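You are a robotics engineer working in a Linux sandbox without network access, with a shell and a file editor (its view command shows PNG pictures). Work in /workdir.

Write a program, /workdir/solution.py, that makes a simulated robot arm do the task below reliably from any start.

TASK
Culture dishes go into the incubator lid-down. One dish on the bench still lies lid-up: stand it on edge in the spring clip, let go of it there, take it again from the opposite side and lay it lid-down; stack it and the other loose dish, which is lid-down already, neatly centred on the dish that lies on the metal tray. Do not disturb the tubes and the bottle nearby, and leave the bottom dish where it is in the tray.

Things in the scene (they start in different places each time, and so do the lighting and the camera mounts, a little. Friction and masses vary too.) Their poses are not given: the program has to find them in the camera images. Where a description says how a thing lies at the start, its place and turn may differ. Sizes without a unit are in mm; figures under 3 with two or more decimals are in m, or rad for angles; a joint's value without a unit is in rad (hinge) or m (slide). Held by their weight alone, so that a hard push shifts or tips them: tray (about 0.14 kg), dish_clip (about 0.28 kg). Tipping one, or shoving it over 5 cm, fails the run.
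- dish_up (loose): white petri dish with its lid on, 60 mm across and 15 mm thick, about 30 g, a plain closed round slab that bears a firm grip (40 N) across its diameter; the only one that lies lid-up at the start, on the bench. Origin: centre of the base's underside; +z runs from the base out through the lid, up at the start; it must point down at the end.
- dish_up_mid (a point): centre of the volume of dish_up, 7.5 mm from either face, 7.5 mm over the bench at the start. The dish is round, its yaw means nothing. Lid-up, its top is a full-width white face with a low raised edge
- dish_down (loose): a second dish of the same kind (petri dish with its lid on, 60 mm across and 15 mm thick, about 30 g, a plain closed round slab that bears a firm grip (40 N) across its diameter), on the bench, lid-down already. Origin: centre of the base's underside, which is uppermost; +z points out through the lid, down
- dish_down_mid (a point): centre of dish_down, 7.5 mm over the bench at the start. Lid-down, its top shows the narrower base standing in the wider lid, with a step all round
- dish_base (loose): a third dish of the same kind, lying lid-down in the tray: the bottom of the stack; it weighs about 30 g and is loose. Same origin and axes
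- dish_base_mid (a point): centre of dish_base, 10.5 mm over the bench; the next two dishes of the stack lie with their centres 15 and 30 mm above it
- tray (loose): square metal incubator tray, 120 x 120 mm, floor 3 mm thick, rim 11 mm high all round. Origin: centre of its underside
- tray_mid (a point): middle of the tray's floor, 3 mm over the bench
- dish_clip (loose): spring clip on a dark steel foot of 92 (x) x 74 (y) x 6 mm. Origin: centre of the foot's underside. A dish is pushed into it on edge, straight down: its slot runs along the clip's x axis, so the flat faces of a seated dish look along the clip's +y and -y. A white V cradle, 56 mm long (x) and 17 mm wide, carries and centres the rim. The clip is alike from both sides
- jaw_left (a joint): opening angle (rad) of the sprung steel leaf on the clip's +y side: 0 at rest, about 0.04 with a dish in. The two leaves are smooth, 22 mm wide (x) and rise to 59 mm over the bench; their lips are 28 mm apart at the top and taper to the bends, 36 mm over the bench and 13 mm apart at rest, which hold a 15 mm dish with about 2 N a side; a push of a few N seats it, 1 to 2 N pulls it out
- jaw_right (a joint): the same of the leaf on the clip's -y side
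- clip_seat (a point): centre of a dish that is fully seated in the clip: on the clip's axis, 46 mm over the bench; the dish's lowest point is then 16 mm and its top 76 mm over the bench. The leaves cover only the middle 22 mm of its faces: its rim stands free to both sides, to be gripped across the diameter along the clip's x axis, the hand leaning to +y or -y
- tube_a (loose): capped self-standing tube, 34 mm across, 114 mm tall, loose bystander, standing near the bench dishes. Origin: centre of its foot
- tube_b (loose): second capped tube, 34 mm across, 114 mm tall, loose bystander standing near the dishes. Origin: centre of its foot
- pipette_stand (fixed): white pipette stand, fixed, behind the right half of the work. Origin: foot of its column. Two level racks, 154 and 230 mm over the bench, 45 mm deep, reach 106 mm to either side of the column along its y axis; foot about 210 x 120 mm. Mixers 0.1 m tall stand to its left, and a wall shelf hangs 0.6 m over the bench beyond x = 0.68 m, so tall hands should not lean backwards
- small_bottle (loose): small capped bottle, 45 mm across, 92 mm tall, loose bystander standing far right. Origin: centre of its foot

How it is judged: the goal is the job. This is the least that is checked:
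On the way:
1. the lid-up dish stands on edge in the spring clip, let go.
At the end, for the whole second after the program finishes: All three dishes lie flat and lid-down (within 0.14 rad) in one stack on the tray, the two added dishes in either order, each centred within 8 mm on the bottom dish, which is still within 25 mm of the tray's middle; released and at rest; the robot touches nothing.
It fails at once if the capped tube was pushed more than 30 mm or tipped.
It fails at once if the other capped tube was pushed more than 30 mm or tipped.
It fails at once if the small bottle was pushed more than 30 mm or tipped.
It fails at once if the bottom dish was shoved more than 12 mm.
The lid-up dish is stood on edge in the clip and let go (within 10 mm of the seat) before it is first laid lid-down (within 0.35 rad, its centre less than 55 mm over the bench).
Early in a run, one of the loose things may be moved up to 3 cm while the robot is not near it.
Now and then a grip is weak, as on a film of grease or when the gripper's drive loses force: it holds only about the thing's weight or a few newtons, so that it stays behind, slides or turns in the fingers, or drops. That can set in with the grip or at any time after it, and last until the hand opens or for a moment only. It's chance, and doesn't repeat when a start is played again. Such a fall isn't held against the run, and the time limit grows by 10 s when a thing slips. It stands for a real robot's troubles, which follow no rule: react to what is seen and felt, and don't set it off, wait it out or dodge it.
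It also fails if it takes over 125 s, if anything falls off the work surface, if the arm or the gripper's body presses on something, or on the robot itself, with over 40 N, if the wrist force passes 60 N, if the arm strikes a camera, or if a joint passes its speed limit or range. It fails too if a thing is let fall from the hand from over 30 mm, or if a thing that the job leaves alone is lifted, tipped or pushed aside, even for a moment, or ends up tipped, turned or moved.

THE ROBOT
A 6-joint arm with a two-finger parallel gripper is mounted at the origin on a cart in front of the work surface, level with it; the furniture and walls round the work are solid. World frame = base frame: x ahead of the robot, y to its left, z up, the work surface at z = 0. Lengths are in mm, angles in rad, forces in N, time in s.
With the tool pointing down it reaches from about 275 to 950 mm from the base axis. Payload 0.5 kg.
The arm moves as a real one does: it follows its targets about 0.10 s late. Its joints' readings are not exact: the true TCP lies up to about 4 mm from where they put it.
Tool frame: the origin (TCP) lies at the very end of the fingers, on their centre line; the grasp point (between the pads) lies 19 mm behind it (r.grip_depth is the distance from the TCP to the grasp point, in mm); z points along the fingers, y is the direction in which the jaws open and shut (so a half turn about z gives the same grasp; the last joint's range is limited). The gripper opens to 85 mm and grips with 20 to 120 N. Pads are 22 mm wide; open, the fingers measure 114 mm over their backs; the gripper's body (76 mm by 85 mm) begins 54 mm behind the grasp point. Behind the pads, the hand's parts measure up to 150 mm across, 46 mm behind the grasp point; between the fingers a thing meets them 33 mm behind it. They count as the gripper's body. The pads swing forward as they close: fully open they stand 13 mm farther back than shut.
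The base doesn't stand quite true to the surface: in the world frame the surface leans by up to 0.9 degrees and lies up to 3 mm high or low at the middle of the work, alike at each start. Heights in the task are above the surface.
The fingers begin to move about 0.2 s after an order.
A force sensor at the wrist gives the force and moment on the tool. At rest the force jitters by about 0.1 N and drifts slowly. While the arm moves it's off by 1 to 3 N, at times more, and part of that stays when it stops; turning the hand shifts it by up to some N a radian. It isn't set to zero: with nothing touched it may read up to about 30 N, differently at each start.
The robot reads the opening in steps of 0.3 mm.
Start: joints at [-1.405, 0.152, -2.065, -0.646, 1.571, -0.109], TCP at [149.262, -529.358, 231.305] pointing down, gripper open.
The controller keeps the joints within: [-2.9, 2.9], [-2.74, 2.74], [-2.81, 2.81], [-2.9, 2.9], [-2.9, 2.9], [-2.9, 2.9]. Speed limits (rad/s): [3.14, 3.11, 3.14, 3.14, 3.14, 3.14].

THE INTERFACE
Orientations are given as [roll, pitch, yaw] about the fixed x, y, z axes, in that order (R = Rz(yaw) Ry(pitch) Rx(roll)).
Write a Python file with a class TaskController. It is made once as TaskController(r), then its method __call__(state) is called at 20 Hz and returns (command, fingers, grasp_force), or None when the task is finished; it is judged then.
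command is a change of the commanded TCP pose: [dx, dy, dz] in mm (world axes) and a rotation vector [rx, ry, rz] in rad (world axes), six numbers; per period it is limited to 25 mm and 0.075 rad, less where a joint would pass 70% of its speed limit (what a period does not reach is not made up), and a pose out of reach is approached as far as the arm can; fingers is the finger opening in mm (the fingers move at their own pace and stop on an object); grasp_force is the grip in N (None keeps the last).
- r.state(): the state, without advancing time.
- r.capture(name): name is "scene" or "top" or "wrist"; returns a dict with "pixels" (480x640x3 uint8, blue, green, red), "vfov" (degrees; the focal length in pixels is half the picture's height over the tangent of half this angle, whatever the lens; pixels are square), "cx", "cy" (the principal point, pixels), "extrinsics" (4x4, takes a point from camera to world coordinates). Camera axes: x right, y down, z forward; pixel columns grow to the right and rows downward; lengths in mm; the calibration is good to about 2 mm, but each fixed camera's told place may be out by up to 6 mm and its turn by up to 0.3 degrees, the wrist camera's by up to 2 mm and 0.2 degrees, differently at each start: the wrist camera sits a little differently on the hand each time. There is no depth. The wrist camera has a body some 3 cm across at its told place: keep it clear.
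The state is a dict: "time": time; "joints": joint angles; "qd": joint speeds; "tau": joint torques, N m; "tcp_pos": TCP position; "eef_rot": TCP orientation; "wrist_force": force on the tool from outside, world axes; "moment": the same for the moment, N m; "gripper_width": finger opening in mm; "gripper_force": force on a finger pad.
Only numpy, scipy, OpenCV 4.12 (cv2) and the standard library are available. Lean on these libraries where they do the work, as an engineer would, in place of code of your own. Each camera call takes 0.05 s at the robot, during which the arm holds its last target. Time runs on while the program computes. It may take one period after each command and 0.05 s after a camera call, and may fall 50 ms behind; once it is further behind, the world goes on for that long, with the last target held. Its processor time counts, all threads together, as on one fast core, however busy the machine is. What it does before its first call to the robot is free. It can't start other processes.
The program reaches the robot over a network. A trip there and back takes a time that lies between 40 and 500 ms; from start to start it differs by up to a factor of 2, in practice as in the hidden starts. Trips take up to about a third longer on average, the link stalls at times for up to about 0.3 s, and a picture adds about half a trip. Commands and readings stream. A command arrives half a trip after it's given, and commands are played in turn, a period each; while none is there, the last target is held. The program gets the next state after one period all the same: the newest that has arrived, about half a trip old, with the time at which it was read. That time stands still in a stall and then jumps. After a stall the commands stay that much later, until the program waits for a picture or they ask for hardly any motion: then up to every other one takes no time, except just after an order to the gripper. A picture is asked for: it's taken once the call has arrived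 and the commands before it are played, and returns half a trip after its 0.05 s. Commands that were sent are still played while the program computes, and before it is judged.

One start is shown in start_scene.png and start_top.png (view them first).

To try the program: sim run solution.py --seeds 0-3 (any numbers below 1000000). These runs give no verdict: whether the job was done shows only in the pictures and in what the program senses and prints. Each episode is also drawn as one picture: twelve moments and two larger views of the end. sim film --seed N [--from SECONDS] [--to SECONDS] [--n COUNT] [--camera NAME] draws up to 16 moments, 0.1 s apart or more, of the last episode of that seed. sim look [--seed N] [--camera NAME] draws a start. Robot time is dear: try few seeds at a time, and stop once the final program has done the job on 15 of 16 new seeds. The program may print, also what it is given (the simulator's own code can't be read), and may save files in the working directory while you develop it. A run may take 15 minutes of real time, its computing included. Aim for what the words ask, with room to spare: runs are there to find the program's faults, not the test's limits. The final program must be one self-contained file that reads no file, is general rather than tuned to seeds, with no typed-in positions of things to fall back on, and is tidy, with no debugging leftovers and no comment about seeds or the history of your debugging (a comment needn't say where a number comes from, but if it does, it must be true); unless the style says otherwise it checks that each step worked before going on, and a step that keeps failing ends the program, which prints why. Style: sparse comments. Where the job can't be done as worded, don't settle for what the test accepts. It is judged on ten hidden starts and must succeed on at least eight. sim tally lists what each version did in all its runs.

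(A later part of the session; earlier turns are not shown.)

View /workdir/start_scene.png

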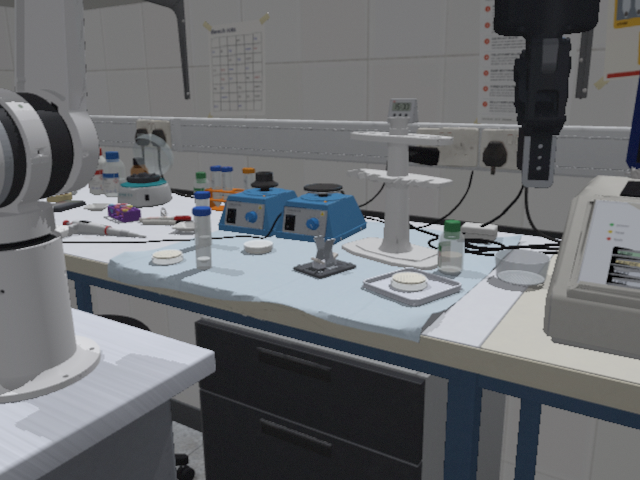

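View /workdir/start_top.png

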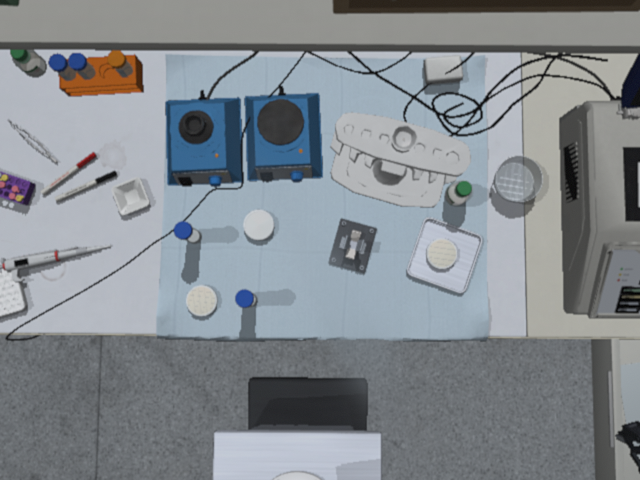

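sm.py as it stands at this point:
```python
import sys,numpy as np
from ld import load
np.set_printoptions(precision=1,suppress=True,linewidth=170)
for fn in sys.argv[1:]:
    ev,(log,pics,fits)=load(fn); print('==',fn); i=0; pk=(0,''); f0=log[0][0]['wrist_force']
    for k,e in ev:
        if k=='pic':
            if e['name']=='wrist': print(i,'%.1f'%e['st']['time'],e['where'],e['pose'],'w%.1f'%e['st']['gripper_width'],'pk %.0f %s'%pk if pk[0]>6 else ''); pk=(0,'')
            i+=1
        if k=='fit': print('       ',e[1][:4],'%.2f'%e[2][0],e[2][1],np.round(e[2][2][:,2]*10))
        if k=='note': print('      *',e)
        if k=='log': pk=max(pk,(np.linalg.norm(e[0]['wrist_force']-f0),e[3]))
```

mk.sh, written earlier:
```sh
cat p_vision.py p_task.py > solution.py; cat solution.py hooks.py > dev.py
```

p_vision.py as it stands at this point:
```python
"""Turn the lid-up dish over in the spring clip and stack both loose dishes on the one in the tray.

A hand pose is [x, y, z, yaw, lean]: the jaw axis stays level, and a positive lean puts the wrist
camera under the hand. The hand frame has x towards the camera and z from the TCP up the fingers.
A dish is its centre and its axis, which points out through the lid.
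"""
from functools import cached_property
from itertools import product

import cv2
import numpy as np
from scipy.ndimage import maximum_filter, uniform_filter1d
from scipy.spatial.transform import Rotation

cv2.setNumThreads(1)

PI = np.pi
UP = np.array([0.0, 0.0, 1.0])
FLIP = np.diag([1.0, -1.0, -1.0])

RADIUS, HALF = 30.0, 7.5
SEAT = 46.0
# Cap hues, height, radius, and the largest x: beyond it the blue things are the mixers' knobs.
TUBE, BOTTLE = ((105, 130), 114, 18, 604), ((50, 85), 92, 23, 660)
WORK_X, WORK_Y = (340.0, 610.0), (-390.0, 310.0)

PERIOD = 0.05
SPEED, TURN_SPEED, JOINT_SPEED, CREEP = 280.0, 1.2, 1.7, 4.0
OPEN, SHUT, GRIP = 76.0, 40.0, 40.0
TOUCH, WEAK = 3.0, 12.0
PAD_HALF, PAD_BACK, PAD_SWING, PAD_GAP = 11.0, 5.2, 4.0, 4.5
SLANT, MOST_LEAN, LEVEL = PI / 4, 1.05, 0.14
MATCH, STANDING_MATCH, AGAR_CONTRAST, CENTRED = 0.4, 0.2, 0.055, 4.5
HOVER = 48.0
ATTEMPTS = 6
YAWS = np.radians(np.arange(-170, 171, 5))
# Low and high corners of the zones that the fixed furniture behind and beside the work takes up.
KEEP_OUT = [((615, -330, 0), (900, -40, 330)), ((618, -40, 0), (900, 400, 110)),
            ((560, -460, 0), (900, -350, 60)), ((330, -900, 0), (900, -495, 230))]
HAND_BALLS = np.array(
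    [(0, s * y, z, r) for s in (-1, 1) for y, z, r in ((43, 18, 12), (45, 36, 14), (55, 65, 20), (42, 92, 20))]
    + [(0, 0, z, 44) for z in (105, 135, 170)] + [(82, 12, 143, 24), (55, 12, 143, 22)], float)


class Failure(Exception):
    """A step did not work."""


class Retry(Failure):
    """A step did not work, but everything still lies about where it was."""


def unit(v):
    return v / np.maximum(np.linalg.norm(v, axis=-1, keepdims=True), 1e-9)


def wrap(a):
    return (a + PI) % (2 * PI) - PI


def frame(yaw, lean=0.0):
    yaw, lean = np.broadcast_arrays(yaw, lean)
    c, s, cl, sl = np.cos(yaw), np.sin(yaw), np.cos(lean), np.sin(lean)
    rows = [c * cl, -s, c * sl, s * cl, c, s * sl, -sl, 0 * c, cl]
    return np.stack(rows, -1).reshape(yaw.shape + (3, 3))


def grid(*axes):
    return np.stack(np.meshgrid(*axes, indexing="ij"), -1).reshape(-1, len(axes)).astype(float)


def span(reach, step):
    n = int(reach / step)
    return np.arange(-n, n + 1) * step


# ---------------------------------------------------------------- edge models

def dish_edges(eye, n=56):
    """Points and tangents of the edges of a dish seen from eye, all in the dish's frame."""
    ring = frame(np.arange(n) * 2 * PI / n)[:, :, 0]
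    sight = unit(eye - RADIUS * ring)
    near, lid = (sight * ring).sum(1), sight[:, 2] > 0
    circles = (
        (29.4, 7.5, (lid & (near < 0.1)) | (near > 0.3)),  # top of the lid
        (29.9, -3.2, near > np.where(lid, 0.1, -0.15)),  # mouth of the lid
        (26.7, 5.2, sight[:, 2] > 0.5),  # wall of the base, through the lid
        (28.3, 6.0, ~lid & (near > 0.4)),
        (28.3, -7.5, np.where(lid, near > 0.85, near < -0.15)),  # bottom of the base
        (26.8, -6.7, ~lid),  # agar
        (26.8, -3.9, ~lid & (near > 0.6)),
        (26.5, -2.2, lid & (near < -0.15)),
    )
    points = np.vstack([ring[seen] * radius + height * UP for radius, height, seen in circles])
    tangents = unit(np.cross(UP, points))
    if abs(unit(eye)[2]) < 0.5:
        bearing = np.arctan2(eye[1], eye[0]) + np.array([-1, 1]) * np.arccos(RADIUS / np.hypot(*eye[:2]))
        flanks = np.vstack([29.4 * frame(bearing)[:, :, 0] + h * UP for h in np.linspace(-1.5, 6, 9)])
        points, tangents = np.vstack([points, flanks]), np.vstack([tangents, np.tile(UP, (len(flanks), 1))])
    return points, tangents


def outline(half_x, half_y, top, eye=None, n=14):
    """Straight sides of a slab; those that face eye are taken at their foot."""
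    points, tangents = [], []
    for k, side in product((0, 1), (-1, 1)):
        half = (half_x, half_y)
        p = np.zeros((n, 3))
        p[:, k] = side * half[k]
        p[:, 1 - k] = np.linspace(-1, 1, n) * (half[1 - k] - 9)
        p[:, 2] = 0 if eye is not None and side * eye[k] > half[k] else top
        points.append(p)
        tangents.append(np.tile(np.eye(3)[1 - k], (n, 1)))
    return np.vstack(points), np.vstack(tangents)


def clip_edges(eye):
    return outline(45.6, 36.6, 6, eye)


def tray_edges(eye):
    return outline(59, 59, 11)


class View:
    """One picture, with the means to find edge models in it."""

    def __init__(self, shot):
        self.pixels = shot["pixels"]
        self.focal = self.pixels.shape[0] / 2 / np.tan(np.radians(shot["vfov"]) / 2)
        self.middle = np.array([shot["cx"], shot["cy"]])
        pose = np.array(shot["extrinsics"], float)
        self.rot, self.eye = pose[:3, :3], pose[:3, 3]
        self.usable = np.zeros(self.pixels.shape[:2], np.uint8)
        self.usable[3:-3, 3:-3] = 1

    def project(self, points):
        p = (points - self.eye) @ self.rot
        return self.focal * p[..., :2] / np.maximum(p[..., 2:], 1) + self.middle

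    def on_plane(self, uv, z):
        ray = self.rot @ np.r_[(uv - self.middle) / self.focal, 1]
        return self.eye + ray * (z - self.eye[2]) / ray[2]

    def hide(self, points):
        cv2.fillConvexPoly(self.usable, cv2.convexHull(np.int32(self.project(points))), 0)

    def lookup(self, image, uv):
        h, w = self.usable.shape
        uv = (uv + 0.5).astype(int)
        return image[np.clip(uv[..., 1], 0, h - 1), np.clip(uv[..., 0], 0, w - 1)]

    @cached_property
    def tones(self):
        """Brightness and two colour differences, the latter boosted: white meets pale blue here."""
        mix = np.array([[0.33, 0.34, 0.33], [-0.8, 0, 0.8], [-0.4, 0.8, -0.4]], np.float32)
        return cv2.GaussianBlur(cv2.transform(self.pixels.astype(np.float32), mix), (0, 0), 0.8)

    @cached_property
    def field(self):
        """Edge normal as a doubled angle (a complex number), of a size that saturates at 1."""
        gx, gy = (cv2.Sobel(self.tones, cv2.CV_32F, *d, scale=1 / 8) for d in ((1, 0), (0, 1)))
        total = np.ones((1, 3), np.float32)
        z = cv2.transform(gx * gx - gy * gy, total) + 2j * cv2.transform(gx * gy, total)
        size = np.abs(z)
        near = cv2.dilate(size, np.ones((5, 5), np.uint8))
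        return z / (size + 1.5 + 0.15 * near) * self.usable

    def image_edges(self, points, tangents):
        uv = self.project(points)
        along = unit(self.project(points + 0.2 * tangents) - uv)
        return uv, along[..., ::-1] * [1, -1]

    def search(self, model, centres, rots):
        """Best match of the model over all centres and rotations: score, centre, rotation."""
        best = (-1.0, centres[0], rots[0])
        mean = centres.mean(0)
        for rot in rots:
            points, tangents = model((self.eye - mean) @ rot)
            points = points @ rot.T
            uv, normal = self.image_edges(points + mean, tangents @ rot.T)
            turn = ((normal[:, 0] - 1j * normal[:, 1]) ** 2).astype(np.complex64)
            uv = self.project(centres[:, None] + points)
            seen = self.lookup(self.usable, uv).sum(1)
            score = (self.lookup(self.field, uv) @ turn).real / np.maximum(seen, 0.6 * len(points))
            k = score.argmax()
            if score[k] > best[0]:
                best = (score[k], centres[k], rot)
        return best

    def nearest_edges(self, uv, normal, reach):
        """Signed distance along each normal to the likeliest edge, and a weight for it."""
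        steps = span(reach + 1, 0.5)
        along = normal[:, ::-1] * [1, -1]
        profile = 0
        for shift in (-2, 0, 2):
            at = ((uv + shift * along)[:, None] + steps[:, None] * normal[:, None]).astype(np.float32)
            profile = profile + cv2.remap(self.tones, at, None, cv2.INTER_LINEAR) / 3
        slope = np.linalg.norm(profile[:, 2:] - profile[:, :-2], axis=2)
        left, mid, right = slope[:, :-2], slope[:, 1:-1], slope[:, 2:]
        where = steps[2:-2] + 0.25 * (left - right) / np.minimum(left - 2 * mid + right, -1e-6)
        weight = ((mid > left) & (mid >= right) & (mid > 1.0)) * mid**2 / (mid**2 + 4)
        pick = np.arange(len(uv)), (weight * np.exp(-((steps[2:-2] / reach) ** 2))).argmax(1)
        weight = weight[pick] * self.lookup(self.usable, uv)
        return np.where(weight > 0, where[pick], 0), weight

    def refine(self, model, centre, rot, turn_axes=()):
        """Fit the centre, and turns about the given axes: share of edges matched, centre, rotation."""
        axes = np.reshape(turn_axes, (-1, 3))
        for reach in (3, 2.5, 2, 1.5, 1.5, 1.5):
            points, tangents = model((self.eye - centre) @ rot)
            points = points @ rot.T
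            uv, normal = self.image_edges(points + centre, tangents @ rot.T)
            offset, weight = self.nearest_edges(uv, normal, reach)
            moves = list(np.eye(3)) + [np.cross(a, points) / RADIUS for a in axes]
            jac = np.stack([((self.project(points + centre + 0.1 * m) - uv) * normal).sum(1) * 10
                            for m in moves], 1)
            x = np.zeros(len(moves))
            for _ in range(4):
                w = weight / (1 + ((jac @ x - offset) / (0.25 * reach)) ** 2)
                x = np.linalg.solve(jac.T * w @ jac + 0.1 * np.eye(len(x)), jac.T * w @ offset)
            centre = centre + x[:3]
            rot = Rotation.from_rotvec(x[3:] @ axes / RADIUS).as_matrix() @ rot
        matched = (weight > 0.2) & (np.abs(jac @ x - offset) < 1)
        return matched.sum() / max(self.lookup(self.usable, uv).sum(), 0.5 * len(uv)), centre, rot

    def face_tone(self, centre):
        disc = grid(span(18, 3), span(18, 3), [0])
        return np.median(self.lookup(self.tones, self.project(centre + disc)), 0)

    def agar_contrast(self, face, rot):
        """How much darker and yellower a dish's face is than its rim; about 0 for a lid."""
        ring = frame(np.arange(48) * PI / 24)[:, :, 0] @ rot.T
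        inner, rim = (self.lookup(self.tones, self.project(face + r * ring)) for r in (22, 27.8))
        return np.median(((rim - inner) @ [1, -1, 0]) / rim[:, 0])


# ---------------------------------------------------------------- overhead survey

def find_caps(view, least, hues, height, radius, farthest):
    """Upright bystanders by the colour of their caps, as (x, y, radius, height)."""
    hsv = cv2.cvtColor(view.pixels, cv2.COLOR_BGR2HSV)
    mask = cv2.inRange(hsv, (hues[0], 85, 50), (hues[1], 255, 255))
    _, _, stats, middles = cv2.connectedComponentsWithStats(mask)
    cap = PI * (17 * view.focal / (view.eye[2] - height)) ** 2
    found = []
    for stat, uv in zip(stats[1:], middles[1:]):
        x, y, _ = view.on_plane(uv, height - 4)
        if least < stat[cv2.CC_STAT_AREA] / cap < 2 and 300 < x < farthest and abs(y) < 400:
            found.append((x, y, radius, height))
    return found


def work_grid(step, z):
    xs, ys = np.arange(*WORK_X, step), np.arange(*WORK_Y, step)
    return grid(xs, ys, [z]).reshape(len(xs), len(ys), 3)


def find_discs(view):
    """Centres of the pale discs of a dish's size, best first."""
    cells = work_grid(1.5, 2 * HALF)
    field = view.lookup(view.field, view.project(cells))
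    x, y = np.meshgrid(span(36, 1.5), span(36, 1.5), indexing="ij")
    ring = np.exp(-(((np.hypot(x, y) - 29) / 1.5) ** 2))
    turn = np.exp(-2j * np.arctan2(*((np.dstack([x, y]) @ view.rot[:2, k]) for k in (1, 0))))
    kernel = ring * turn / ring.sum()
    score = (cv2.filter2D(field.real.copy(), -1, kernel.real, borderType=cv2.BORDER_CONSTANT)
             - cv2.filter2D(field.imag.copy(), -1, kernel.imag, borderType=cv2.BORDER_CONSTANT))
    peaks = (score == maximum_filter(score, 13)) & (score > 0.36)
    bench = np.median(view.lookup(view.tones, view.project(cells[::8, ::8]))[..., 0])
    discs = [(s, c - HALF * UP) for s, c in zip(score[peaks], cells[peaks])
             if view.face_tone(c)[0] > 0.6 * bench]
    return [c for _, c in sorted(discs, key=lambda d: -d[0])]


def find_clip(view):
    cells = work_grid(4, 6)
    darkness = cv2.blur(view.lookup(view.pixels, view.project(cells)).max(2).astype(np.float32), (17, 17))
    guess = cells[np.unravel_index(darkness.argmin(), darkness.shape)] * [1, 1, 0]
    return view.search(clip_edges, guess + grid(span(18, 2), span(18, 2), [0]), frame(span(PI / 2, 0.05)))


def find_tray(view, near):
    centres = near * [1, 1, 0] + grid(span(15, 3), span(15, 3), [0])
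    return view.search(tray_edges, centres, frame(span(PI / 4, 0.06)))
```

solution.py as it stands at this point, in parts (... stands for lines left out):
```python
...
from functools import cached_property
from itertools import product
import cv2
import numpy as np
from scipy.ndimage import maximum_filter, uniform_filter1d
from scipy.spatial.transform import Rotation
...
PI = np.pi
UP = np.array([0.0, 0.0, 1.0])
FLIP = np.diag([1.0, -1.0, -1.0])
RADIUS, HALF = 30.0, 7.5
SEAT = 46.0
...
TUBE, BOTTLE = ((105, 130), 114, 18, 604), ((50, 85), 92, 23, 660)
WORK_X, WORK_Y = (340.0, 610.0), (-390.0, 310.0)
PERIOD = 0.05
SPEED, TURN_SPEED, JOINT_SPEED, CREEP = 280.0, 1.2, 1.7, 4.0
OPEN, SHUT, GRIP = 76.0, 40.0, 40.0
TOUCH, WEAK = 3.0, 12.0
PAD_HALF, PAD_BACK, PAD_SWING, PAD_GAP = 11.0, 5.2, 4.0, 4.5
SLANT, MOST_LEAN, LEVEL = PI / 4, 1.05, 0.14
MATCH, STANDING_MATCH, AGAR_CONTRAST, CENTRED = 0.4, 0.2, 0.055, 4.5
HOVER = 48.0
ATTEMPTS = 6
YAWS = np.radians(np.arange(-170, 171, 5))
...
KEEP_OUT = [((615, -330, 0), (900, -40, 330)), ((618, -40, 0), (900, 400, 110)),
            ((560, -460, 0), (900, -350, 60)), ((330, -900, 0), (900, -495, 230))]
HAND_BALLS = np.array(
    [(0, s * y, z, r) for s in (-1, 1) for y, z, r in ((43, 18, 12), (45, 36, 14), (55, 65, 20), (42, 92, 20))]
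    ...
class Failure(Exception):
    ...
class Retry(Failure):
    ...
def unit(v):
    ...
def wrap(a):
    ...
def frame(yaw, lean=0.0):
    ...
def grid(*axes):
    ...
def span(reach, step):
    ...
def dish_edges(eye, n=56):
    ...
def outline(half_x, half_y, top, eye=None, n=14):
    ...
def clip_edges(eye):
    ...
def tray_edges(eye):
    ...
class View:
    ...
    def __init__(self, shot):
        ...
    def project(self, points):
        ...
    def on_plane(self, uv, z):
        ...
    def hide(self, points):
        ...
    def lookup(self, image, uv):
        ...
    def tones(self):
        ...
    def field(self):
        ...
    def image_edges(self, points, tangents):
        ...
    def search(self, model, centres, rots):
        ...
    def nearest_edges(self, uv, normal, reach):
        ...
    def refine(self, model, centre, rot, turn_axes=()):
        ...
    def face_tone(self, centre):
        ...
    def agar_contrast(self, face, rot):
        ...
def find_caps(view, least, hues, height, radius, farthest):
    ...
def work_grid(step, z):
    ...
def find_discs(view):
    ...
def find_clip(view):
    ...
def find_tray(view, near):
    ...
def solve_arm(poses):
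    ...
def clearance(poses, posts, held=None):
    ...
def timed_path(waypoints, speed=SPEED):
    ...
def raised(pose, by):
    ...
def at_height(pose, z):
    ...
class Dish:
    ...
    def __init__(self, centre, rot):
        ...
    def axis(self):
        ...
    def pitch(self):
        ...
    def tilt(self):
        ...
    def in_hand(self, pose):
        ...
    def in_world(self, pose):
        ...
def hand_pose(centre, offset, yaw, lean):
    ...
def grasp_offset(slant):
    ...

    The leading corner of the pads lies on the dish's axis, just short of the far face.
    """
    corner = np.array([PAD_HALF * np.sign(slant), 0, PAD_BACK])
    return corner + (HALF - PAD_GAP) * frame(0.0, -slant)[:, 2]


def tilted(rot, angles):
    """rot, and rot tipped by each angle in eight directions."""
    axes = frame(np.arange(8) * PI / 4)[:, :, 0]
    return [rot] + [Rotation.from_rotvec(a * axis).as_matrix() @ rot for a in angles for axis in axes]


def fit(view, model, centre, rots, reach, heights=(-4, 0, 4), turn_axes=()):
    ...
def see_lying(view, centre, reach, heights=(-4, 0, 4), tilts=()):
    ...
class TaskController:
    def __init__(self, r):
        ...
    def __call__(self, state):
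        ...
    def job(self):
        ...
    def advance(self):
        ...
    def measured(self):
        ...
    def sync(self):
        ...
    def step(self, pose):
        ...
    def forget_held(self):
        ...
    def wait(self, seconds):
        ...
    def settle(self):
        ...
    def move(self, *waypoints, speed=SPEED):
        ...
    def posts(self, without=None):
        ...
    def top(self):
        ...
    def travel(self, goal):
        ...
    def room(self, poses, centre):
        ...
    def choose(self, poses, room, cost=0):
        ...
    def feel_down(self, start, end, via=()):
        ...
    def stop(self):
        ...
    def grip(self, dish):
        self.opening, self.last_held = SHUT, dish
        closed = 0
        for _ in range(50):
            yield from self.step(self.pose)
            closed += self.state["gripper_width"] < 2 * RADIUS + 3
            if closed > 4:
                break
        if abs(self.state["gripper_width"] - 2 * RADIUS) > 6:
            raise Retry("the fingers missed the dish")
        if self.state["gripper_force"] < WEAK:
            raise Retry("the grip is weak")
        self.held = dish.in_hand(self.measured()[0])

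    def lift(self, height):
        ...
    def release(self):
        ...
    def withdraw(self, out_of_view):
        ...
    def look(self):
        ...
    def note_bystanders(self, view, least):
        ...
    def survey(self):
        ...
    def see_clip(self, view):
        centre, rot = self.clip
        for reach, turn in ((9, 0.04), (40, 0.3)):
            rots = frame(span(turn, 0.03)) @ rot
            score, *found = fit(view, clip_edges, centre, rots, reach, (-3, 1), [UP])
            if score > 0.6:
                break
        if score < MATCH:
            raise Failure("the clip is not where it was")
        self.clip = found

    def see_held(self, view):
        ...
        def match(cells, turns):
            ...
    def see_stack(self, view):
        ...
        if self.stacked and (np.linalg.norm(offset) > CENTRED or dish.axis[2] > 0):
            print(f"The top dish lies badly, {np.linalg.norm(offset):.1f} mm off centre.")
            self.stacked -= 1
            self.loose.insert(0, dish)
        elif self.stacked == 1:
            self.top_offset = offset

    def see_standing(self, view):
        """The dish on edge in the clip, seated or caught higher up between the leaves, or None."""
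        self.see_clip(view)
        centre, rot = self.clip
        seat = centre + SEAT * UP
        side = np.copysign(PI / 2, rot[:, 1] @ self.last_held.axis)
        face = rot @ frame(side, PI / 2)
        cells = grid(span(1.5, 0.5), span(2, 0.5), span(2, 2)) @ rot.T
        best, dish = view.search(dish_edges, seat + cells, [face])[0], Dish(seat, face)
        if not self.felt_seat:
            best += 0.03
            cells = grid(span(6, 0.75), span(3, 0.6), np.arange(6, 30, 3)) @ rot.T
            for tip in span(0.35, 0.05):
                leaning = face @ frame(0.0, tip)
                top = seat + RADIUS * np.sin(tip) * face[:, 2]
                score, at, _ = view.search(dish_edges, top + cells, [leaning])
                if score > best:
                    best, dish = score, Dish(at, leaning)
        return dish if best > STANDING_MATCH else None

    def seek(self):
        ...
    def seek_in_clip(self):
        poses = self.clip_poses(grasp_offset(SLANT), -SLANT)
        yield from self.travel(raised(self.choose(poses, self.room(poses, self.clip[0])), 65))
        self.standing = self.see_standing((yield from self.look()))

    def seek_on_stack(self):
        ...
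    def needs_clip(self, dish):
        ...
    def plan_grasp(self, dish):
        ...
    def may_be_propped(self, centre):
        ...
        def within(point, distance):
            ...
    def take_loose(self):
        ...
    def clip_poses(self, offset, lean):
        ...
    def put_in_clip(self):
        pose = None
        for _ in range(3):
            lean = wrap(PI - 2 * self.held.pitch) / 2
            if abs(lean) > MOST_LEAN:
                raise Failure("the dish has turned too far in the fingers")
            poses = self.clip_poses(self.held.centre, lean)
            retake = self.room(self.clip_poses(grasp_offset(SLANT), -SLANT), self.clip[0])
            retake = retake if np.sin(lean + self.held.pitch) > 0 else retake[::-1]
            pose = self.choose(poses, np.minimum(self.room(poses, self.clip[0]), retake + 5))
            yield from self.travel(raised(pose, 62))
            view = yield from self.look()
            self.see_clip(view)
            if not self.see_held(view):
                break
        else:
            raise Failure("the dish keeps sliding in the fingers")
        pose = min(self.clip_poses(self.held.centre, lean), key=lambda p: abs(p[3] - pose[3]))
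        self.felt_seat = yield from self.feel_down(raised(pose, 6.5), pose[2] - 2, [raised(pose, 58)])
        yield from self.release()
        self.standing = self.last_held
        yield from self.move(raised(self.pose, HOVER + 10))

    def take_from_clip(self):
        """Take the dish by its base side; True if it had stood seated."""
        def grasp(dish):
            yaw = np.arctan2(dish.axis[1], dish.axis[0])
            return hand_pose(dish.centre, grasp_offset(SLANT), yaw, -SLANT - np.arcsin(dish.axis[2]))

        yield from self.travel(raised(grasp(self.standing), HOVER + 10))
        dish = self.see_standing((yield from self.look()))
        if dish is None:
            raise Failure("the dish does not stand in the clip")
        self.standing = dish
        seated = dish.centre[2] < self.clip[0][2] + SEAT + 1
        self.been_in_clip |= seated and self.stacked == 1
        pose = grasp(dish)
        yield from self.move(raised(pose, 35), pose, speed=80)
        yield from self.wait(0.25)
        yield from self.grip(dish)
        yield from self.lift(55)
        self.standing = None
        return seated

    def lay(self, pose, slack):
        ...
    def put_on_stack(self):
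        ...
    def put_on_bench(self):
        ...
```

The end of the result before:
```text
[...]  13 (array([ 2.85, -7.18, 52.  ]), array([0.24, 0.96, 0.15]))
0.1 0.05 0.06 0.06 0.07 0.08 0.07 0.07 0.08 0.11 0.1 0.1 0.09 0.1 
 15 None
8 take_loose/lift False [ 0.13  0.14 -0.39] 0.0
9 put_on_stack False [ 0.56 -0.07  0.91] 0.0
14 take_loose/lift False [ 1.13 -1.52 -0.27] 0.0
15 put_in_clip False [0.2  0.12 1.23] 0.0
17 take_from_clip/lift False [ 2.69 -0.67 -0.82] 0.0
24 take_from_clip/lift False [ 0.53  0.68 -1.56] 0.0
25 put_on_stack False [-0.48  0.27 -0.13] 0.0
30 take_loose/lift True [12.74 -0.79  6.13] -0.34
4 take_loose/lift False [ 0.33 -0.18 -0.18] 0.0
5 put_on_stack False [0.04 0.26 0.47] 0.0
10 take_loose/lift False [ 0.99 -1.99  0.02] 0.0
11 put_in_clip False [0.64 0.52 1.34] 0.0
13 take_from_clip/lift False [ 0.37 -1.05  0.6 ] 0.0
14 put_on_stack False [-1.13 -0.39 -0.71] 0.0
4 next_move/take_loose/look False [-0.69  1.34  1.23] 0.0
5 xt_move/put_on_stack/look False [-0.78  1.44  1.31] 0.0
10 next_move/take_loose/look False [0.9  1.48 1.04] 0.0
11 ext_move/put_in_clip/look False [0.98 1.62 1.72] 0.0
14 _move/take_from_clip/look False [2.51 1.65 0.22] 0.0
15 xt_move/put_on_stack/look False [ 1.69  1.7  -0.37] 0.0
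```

```bash
cd /workdir; python3 - <<'E'
import re
s=open('p_task.py').read()
s=s.replace("best += 0.03","best += 0.08").replace("np.arange(6, 30, 3)","np.arange(9, 30, 3)").replace('raise Retry("the fingers missed','raise Failure("the fingers missed')
s=s.replace('''        side = np.copysign(PI / 2, rot[:, 1] @ self.last_held.axis)
        face = rot @ frame(side, PI / 2)
''','').replace('''        centre, rot = self.clip
        seat = centre + SEAT * UP
        cells = grid(span(1.5''','''        dish, rot = self.as_seated(), self.clip[1]
        seat, face = dish.centre, dish.rot
        cells = grid(span(1.5''').replace("best, dish = view.search(dish_edges, seat + cells, [face])[0], Dish(seat, face)","best = view.search(dish_edges, seat + cells, [face])[0]")
s=s.replace('''        if not self.felt_seat:
            best += 0.08
            cells = grid(span(6, 0.75), span(3, 0.6), np.arange(9, 30, 3)) @ rot.T
            for tip in span(0.35, 0.05):
                leaning = face @ frame(0.0, tip)
                top = seat + RADIUS * np.sin(tip) * face[:, 2]
                score, at, _ = view.search(dish_edges, top + cells, [leaning])
                if score > best:
                    best, dish = score, Dish(at, leaning)
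        return dish if best > STANDING_MATCH else None
''','''        if self.felt_seat and best > 0.2:
            return dish
        best += 0.08
        cells = grid(span(6, 0.75), span(3, 0.6), np.arange(9, 30, 3)) @ rot.T
        for tip in span(0.35, 0.05):
            leaning = face @ frame(0.0, tip)
            top = seat + RADIUS * np.sin(tip) * face[:, 2]
            score, at, _ = view.search(dish_edges, top + cells, [leaning])
            if score > best:
                best, dish = score, Dish(at, leaning)
        return dish if best > 0.33 else None
''')
s=s.replace('''    def see_standing(''','''    def as_seated(self):
        """The dish last held as it would stand in the clip."""
        centre, rot = self.clip
        side = np.copysign(PI / 2, rot[:, 1] @ self.last_held.axis)
        return Dish(centre + SEAT * UP, rot @ frame(side, PI / 2))

    def see_standing(''')
s=s.replace('''        poses = self.clip_poses(grasp_offset(SLANT), -SLANT)
        yield from self.travel(raised(self.choose(poses, self.room(poses, self.clip[0])), 65))
''','''        yield from self.travel(raised(standing_grasp(self.as_seated()), CLIP_HOVER))
''')
s=s.replace('''        """Take the dish by its base side; True if it had stood seated."""
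        def grasp(dish):
            yaw = np.arctan2(dish.axis[1], dish.axis[0])
            return hand_pose(dish.centre, grasp_offset(SLANT), yaw, -SLANT - np.arcsin(dish.axis[2]))

        yield from self.travel(raised(grasp(self.standing), HOVER + 10))''','''        """Take the dish by its base side; True if it had stood seated."""
        yield from self.travel(raised(standing_grasp(self.as_seated()), CLIP_HOVER))''').replace("pose = grasp(dish)","pose = standing_grasp(dish)").replace("raised(self.pose, HOVER + 10)","raised(self.pose, CLIP_HOVER - 10)").replace("raised(pose, 62)","raised(pose, CLIP_HOVER)")
s=s.replace('''def tilted(''','''def standing_grasp(dish):
    """The pose that takes a dish on edge from its base side."""
    yaw = np.arctan2(dish.axis[1], dish.axis[0])
    return hand_pose(dish.centre, grasp_offset(SLANT), yaw, -SLANT - np.arcsin(dish.axis[2]))


def tilted(''')
open('p_task.py','w').write(s)
s=open('p_vision.py').read()
s=s.replace("MATCH, STANDING_MATCH, AGAR_CONTRAST, CENTRED = 0.4, 0.2,","MATCH, AGAR_CONTRAST, CENTRED = 0.4,").replace("HOVER = 48.0","HOVER, CLIP_HOVER = 48.0, 62.0")
open('p_vision.py','w').write(s)
E
sh mk.sh; sim run dev.py --seeds 7-9 | grep -v drawn; python3 sm.py d/run_*
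```

```text
seed 7: ran (54.01 s, 2.13 s of it while the program computed)
  peaks (forces smoothed over 0.04 s; joint_speed as a share of its limit): {'wrist_N': 12.16, 'joint_speed': 0.44}
  printed:
    d/run_1799220127_631.pkl
    Stack finished after 52 s.
seed 8: ran (56.95 s, 1.12 s of it while the program computed)
  peaks (forces smoothed over 0.04 s; joint_speed as a share of its limit): {'wrist_N': 16.37, 'joint_speed': 0.42}
  printed:
    d/run_1799220127_34.pkl
    Stack finished after 55 s.
seed 9: ran (121.72 s, 3.37 s of it while the program computed)
  peaks (forces smoothed over 0.04 s; joint_speed as a share of its limit): {'wrist_N': 11.23, 'joint_speed': 0.53}
  printed:
    d/run_1799220127_904.pkl
    At 29 s: there is no clear path.
    At 50 s: there is no clear path.
    At 69 s: there is no clear path.
    At 89 s: there is no clear path.
    At 111 s: the dish is not held firmly.
    At 120 s: there is no clear path.
    Giving up: the steps keep failing.
3 run
== d/run_1799220127_34.pkl
1 5.6 take_loose [428.5 209.  141.1  -0.7  -0. ] w75.9 
        dish 0.96 [429.9 217.3   5.7] [  0.   0. -10.]
        dish 0.55 [430.  217.2   7.6] [ 0.  0. 10.]
      * agar 0.156
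3 8.3 take_loose [429.9 217.3  45.5  -0.7   0. ] w75.9 
        dish 0.86 [430.  217.3   6. ] [  0.   0. -10.]
        dish 0.51 [431.1 216.7   9.6] [ 0.  0. 10.]
      * agar 0.151
4 12.3 take_loose/lift [430.  217.3  15.8  -0.7  -0. ] w57.9 pk 13 take_loose/lift/move
        dish 0.87 [430.7 218.2  23.1] [ -0.   0. -10.]
      * held False d=[ 0.4  2.  -0.1] dp=0.00
5 16.1 put_on_stack [ 378.9 -206.3   73.6   -0.7   -0. ] w57.9 
        dish 0.84 [ 380.  -205.4   82.4] [ -0.   0. -10.]
      * held False d=[-0.1  0.2  0.5] dp=0.00
        dish 0.77 [ 424.7 -246.9    7.7] [  0.   0. -10.]
      * feel start 18.3 end 10.3 -> True at 14.5
6 22.2 put_on_stack [ 378.9 -206.3   73.6   -0.7   -0. ] w75.9 pk 14 put_on_stack/lay/release
        dish 0.78 [ 425.8 -248.2   22.4] [  0.   0. -10.]
        dish 0.59 [ 425.9 -248.3   24.5] [ 0.  0. 10.]
      * agar 0.163
      * stack 1 base [ 424.7 -246.9    7.7] off [ 1.1 -1.3  0. ]
7 25.3 take_loose [514.3 160.6 140.   -1.1  -0.8] w75.9 
        dish 0.86 [533.4 178.6   4.4] [  0.   0. -10.]
        dish 0.90 [532.9 178.9   8.4] [ 0.  0. 10.]
      * agar 0.018
9 27.9 take_loose [537.7 168.5  57.5  -1.1  -0.8] w75.9 
        dish 0.74 [532.9 178.6   4.7] [  0.   0. -10.]
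        dish 0.96 [532.9 179.    7.5] [ 0.  0. 10.]
      * agar 0.023
10 31.9 take_loose/lift [537.7 168.6  26.6  -1.1  -0.8] w57.3 pk 6 take_loose/lift/move
        dish 0.96 [534.1 178.8  24. ] [-0.  0. 10.]
      * held False d=[ 0.4  1.4 -0.7] dp=0.00
11 35.3 put_in_clip [461.2 -87.5  97.4  -1.6   0.8] w57.3 
        clip 0.77 [465.  -84.8  -0.8] [ 0.  0. 10.]
        dish 0.86 [462.8 -86.2 108.6] [ -0. -10.  -0.]
      * held False d=[-0.2  0.7  0.7] dp=0.00
      * feel start 40.5 end 32.0 -> True at 36.5
12 42.6 take_from_clip [465.  -83.7  95.7  -1.6  -0.8] w75.9 pk 12 put_in_clip/release
        clip 1.00 [466.1 -82.3  -1.8] [ 0.  0. 10.]
      * standing 0.52 [-1.  -0.4 -2. ]
13 47.3 take_from_clip/lift [466.2 -81.2  87.7  -1.6  -0.8] w57.0 
        dish 0.81 [466.5 -83.6  99.1] [ -1. -10.   0.]
      * held False d=[ 1.1  0.9 -0.5] dp=0.00
14 50.0 put_on_stack [ 426.4 -236.3   96.4   -1.7    0.8] w57.0 
        dish 0.85 [ 425.9 -244.1   92.9] [ -0.  -0. -10.]
      * held False d=[-1.2 -0.3 -1.2] dp=0.00
        dish 0.88 [ 427.2 -248.1   24. ] [  0.   0. -10.]
      * feel start 45.7 end 37.7 -> True at 42.5
15 55.4 put_on_stack [ 426.4 -236.3   96.4   -1.7    0.8] w75.9 pk 16 put_on_stack/lay/release
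        dish 0.88 [ 426.9 -246.7   38.5] [  0.   0. -10.]
        dish 0.55 [ 426.8 -248.4   40.8] [ 0.  0. 10.]
      * agar 0.144
      * stack 2 base [ 426.1 -246.8    9. ] off [ 1.1 -1.3  0. ]
== d/run_1799220127_631.pkl
1 5.1 take_loose [411.7 204.5 141.   -1.3  -0. ] w75.9 
        dish 0.96 [435.5 218.7   6.3] [  0.   0. -10.]
        dish 0.60 [435.6 218.9   3.8] [ 0.  0. 10.]
      * agar 0.140
3 7.9 take_loose [435.5 218.7  46.1  -1.3  -0. ] w75.9 
        dish 0.85 [435.5 218.4   6.4] [  0.   0. -10.]
        dish 0.48 [435.6 218.3   4.6] [ 0.  0. 10.]
      * agar 0.139
4 11.9 take_loose/lift [435.5 218.4  16.2  -1.3   0. ] w57.9 pk 12 take_loose/lift/move
        dish 0.87 [436.3 218.8  23.1] [ -0.   0. -10.]
      * held False d=[-0.1  1.9 -0.2] dp=0.00
5 15.0 put_on_stack [416.8 -58.5  73.8  -1.3   0. ] w57.9 
        dish 0.86 [418.2 -58.8  82.4] [ -0.   0. -10.]
      * held False d=[-0.1  0.3  0.5] dp=0.00
        dish 0.71 [ 432.3 -121.4    7.8] [  0.   0. -10.]
      * feel start 18.6 end 10.6 -> True at 15.2
6 20.8 put_on_stack [416.8 -58.5  73.8  -1.3   0. ] w75.9 pk 13 put_on_stack/lay/release
        dish 0.79 [ 433.6 -121.3   22.7] [  0.   0. -10.]
        dish 0.61 [ 433.6 -121.3   24.8] [ 0.  0. 10.]
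      * agar 0.182
      * stack 1 base [ 432.3 -121.4    7.8] off [1.2 0.1 0. ]
7 23.0 take_loose [515.9 140.4 140.   -0.6  -0.8] w75.9 
        dish 0.79 [506.3 146.8   3.9] [  0.   0. -10.]
        dish 1.00 [506.2 147.1   7.2] [ 0.  0. 10.]
      * agar 0.021
9 25.5 take_loose [515.6 140.5  56.3  -0.6  -0.8] w75.9 
        dish 0.64 [505.8 148.3   1.7] [  0.   0. -10.]
        dish 1.00 [506.2 147.2   7.2] [ 0.  0. 10.]
      * agar -0.015
10 29.3 take_loose/lift [515.5 140.6  26.3  -0.6  -0.8] w57.3 pk 7 take_loose/lift/move
        dish 1.00 [507.3 147.9  23.8] [-0.  0. 10.]
      * held False d=[ 0.4  1.3 -0.7] dp=0.00
11 32.5 put_in_clip [ 495.6 -289.7   97.    -1.4    0.8] w58.9 
        clip 0.84 [ 493.9 -288.    -1.2] [ 0.  0. 10.]
        dish 0.85 [ 496.4 -287.6  108.9] [  2. -10.   0.]
      * held False d=[-0.7  0.1  0.9] dp=0.00
      * feel start 39.2 end 30.7 -> True at 37.7
12 39.2 take_from_clip [ 493.7 -286.9   95.3   -1.4   -0.8] w75.9 pk 9 put_in_clip/release
        clip 0.98 [ 494.8 -287.4   -2.4] [ 0.  0. 10.]
      * standing 0.42 [-1.8  1.8 -2. ]
13 43.9 take_from_clip/lift [ 494.6 -286.3   87.2   -1.4   -0.8] w57.3 
        dish 0.54 [ 495.9 -284.2  102.6] [  1. -10.   0.]
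        dish 0.81 [ 495.5 -287.5   99.3] [  1. -10.   1.]
      * held False d=[0.9 0.8 0.2] dp=0.00
14 47.0 put_on_stack [ 436.4 -109.4   95.7   -1.8    0.8] w57.3 
        dish 0.47 [ 435.2 -119.4   95.1] [ -0.  -0. -10.]
        dish 0.81 [ 435.3 -116.2   92.6] [ -0.  -1. -10.]
      * held False d=[-1.4 -0.  -1.9] dp=0.00
        dish 0.82 [ 433.9 -122.    23.9] [  0.   0. -10.]
      * feel start 45.1 end 37.1 -> True at 42.0
15 52.5 put_on_stack [ 436.4 -109.4   95.7   -1.8    0.8] w75.9 pk 9 put_on_stack/lay/release
        dish 0.90 [ 433.1 -122.8   38.5] [  0.   0. -10.]
        dish 0.52 [ 432.8 -124.4   40.8] [ 0.  0. 10.]
      * agar 0.161
      * stack 2 base [ 432.7 -122.1    8.9] off [1.2 0.1 0. ]
== d/run_1799220127_904.pkl
1 5.5 take_loose [567.9  87.1 141.2  -0.4  -0. ] w75.9 
        dish 0.96 [565.5  83.7   6.2] [  0.   0. -10.]
        dish 0.68 [566.4  83.4  10. ] [ 0.  0. 10.]
      * agar 0.112
3 8.0 take_loose [565.5  83.7  46.   -0.4   0. ] w75.9 
        dish 0.88 [566.1  83.6   7.5] [  0.   0. -10.]
        dish 0.55 [565.6  83.8   4.8] [ 0.  0. 10.]
      * agar 0.098
4 11.9 take_loose/lift [566.1  83.6  17.3  -0.4   0. ] w57.9 pk 9 take_loose/lift/move
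        dish 0.81 [564.7  82.6  23.6] [ -0.   0. -10.]
      * held False d=[ 0.2 -1.  -0.6] dp=0.00
5 13.9 put_on_stack [422.  -29.8  74.2  -0.4  -0. ] w57.9 
        dish 0.82 [421.2 -30.7  81.1] [ -0.   0. -10.]
      * held False d=[-0.1 -0.  -0. ] dp=0.00
        dish 0.79 [472.9 -59.6   8.3] [  0.   0. -10.]
      * feel start 20.0 end 12.0 -> True at 16.1
6 19.8 put_on_stack [422.  -29.8  74.2  -0.4  -0. ] w75.9 pk 12 put_on_stack/lay/release
        dish 0.80 [474.5 -60.8  23.2] [  0.   0. -10.]
        dish 0.60 [474.7 -60.8  25.5] [ 0.  0. 10.]
      * agar 0.144
      * stack 1 base [472.9 -59.6   8.3] off [ 1.6 -1.2  0. ]
7 23.1 take_loose [489.  168.9 140.    1.7  -0.8] w75.9 
        dish 0.65 [472.  172.    9.2] [  0.   0. -10.]
        dish 0.88 [472.2 171.3   7.8] [ 0.  0. 10.]
      * agar 0.019
9 25.6 take_loose [468.3 182.1  56.9   1.9  -0.8] w75.9 
        dish 0.62 [472.5 172.2   9.7] [  0.   0. -10.]
        dish 0.98 [472.5 171.7   7.5] [ 0.  0. 10.]
      * agar 0.023
10 29.5 take_loose/lift [468.6 182.4  26.6   1.9  -0.8] w57.3 pk 10 take_loose/grip
        dish 1.00 [473.  172.5  24.3] [ 0. -0. 10.]
      * held False d=[ 0.2 -1.5 -0.6] dp=0.00
      * feel start 23.0 end 5.0 -> True at 8.7
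12 43.5 take_loose [585.4  97.2 140.    0.5  -0.8] w75.9 pk 12 withdraw/put_on_bench/lay/release
        dish 0.75 [566.1  86.4  10.7] [  0.   0. -10.]
        dish 0.97 [568.8  86.5   8. ] [ 0.  0. 10.]
      * agar -0.011
14 46.1 take_loose [578.2  93.   57.1   0.6  -0.8] w75.9 
        dish 0.76 [569.   86.4   4.4] [  0.   0. -10.]
        dish 0.98 [568.7  86.3   7.4] [ 0.  0. 10.]
      * agar 0.028
15 50.0 take_loose/lift [578.   92.8  26.5   0.6  -0.8] w57.3 pk 7 take_loose/lift/move
        dish 0.98 [569.9  85.3  23.9] [-0. -0. 10.]
      * held False d=[ 0.3 -1.5 -0.8] dp=0.00
      * feel start 23.0 end 5.0 -> True at 8.7
17 63.0 take_loose [585.4  97.2 140.    0.5  -0.8] w75.9 pk 9 withdraw/put_on_bench/lay/release
        dish 0.71 [565.9  86.1  11.1] [  0.   0. -10.]
        dish 0.97 [568.6  86.3   8. ] [ 0.  0. 10.]
      * agar -0.012
19 65.6 take_loose [578.   92.9  57.1   0.6  -0.8] w75.9 
        dish 0.81 [568.7  86.2   4.5] [  0.   0. -10.]
        dish 1.00 [568.4  86.1   7.5] [ 0.  0. 10.]
      * agar 0.029
20 69.5 take_loose/lift [577.8  92.7  26.6   0.6  -0.8] w57.3 pk 7 take_loose/grip
        dish 0.99 [569.7  85.3  24. ] [-0. -0. 10.]
      * held False d=[ 0.3 -1.4 -0.8] dp=0.00
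      * feel start 23.1 end 5.1 -> True at 8.6
22 82.5 take_loose [585.4  97.2 140.    0.5  -0.8] w75.9 pk 10 withdraw/put_on_bench/lay/release
        dish 0.75 [565.9  86.1  11. ] [  0.   0. -10.]
        dish 0.97 [568.7  86.3   7.8] [ 0.  0. 10.]
      * agar -0.013
24 85.1 take_loose [578.   92.9  56.9   0.6  -0.8] w75.9 
        dish 0.76 [568.8  86.2   4.4] [  0.   0. -10.]
        dish 1.00 [568.5  86.1   7.5] [ 0.  0. 10.]
      * agar 0.028
25 89.0 take_loose/lift [577.8  92.7  26.6   0.6  -0.8] w57.3 pk 7 take_loose/grip
        dish 0.99 [569.7  85.1  23.8] [-0. -0. 10.]
      * held False d=[ 0.3 -1.6 -0.8] dp=0.00
      * feel start 23.1 end 5.1 -> True at 8.7
27 101.9 take_loose [585.4  97.2 140.    0.5  -0.8] w75.9 pk 9 withdraw/put_on_bench/lay/release
        dish 0.82 [568.9  86.3   5.3] [  0.   0. -10.]
        dish 0.97 [568.6  86.3   8. ] [ 0.  0. 10.]
      * agar 0.022
29 104.5 take_loose [578.   92.9  57.1   0.6  -0.8] w75.9 
        dish 0.79 [568.7  86.2   4.4] [  0.   0. -10.]
        dish 1.00 [568.4  86.1   7.4] [ 0.  0. 10.]
      * agar 0.025
30 108.4 take_loose/lift [577.8  92.6  26.5   0.6  -0.8] w58.9 
        dish 1.00 [569.6  85.1  25.2] [-0. -0. 10.]
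      * held False d=[ 0.7 -1.5 -0.3] dp=0.00
      * feel start 11.3 end 7.3 -> False at 8.3
31 113.9 take_loose [577.8  92.6 140.    0.6  -0.8] w75.9 
        dish 0.70 [566.9  84.4  11.5] [  0.   0. -10.]
        dish 0.99 [569.8  85.1   7.9] [ 0.  0. 10.]
      * agar -0.011
33 116.4 take_loose [579.2  91.6  57.    0.6  -0.8] w75.9 
        dish 0.81 [569.9  85.1   4.5] [  0.   0. -10.]
        dish 0.99 [569.6  85.    7.5] [ 0.  0. 10.]
      * agar 0.027
34 120.3 take_loose/lift [579.   91.6  26.6   0.6  -0.8] w57.3 pk 7 take_loose/grip
        dish 0.99 [570.8  84.1  23.9] [-0. -0. 10.]
      * held False d=[ 0.3 -1.5 -0.7] dp=0.00
```

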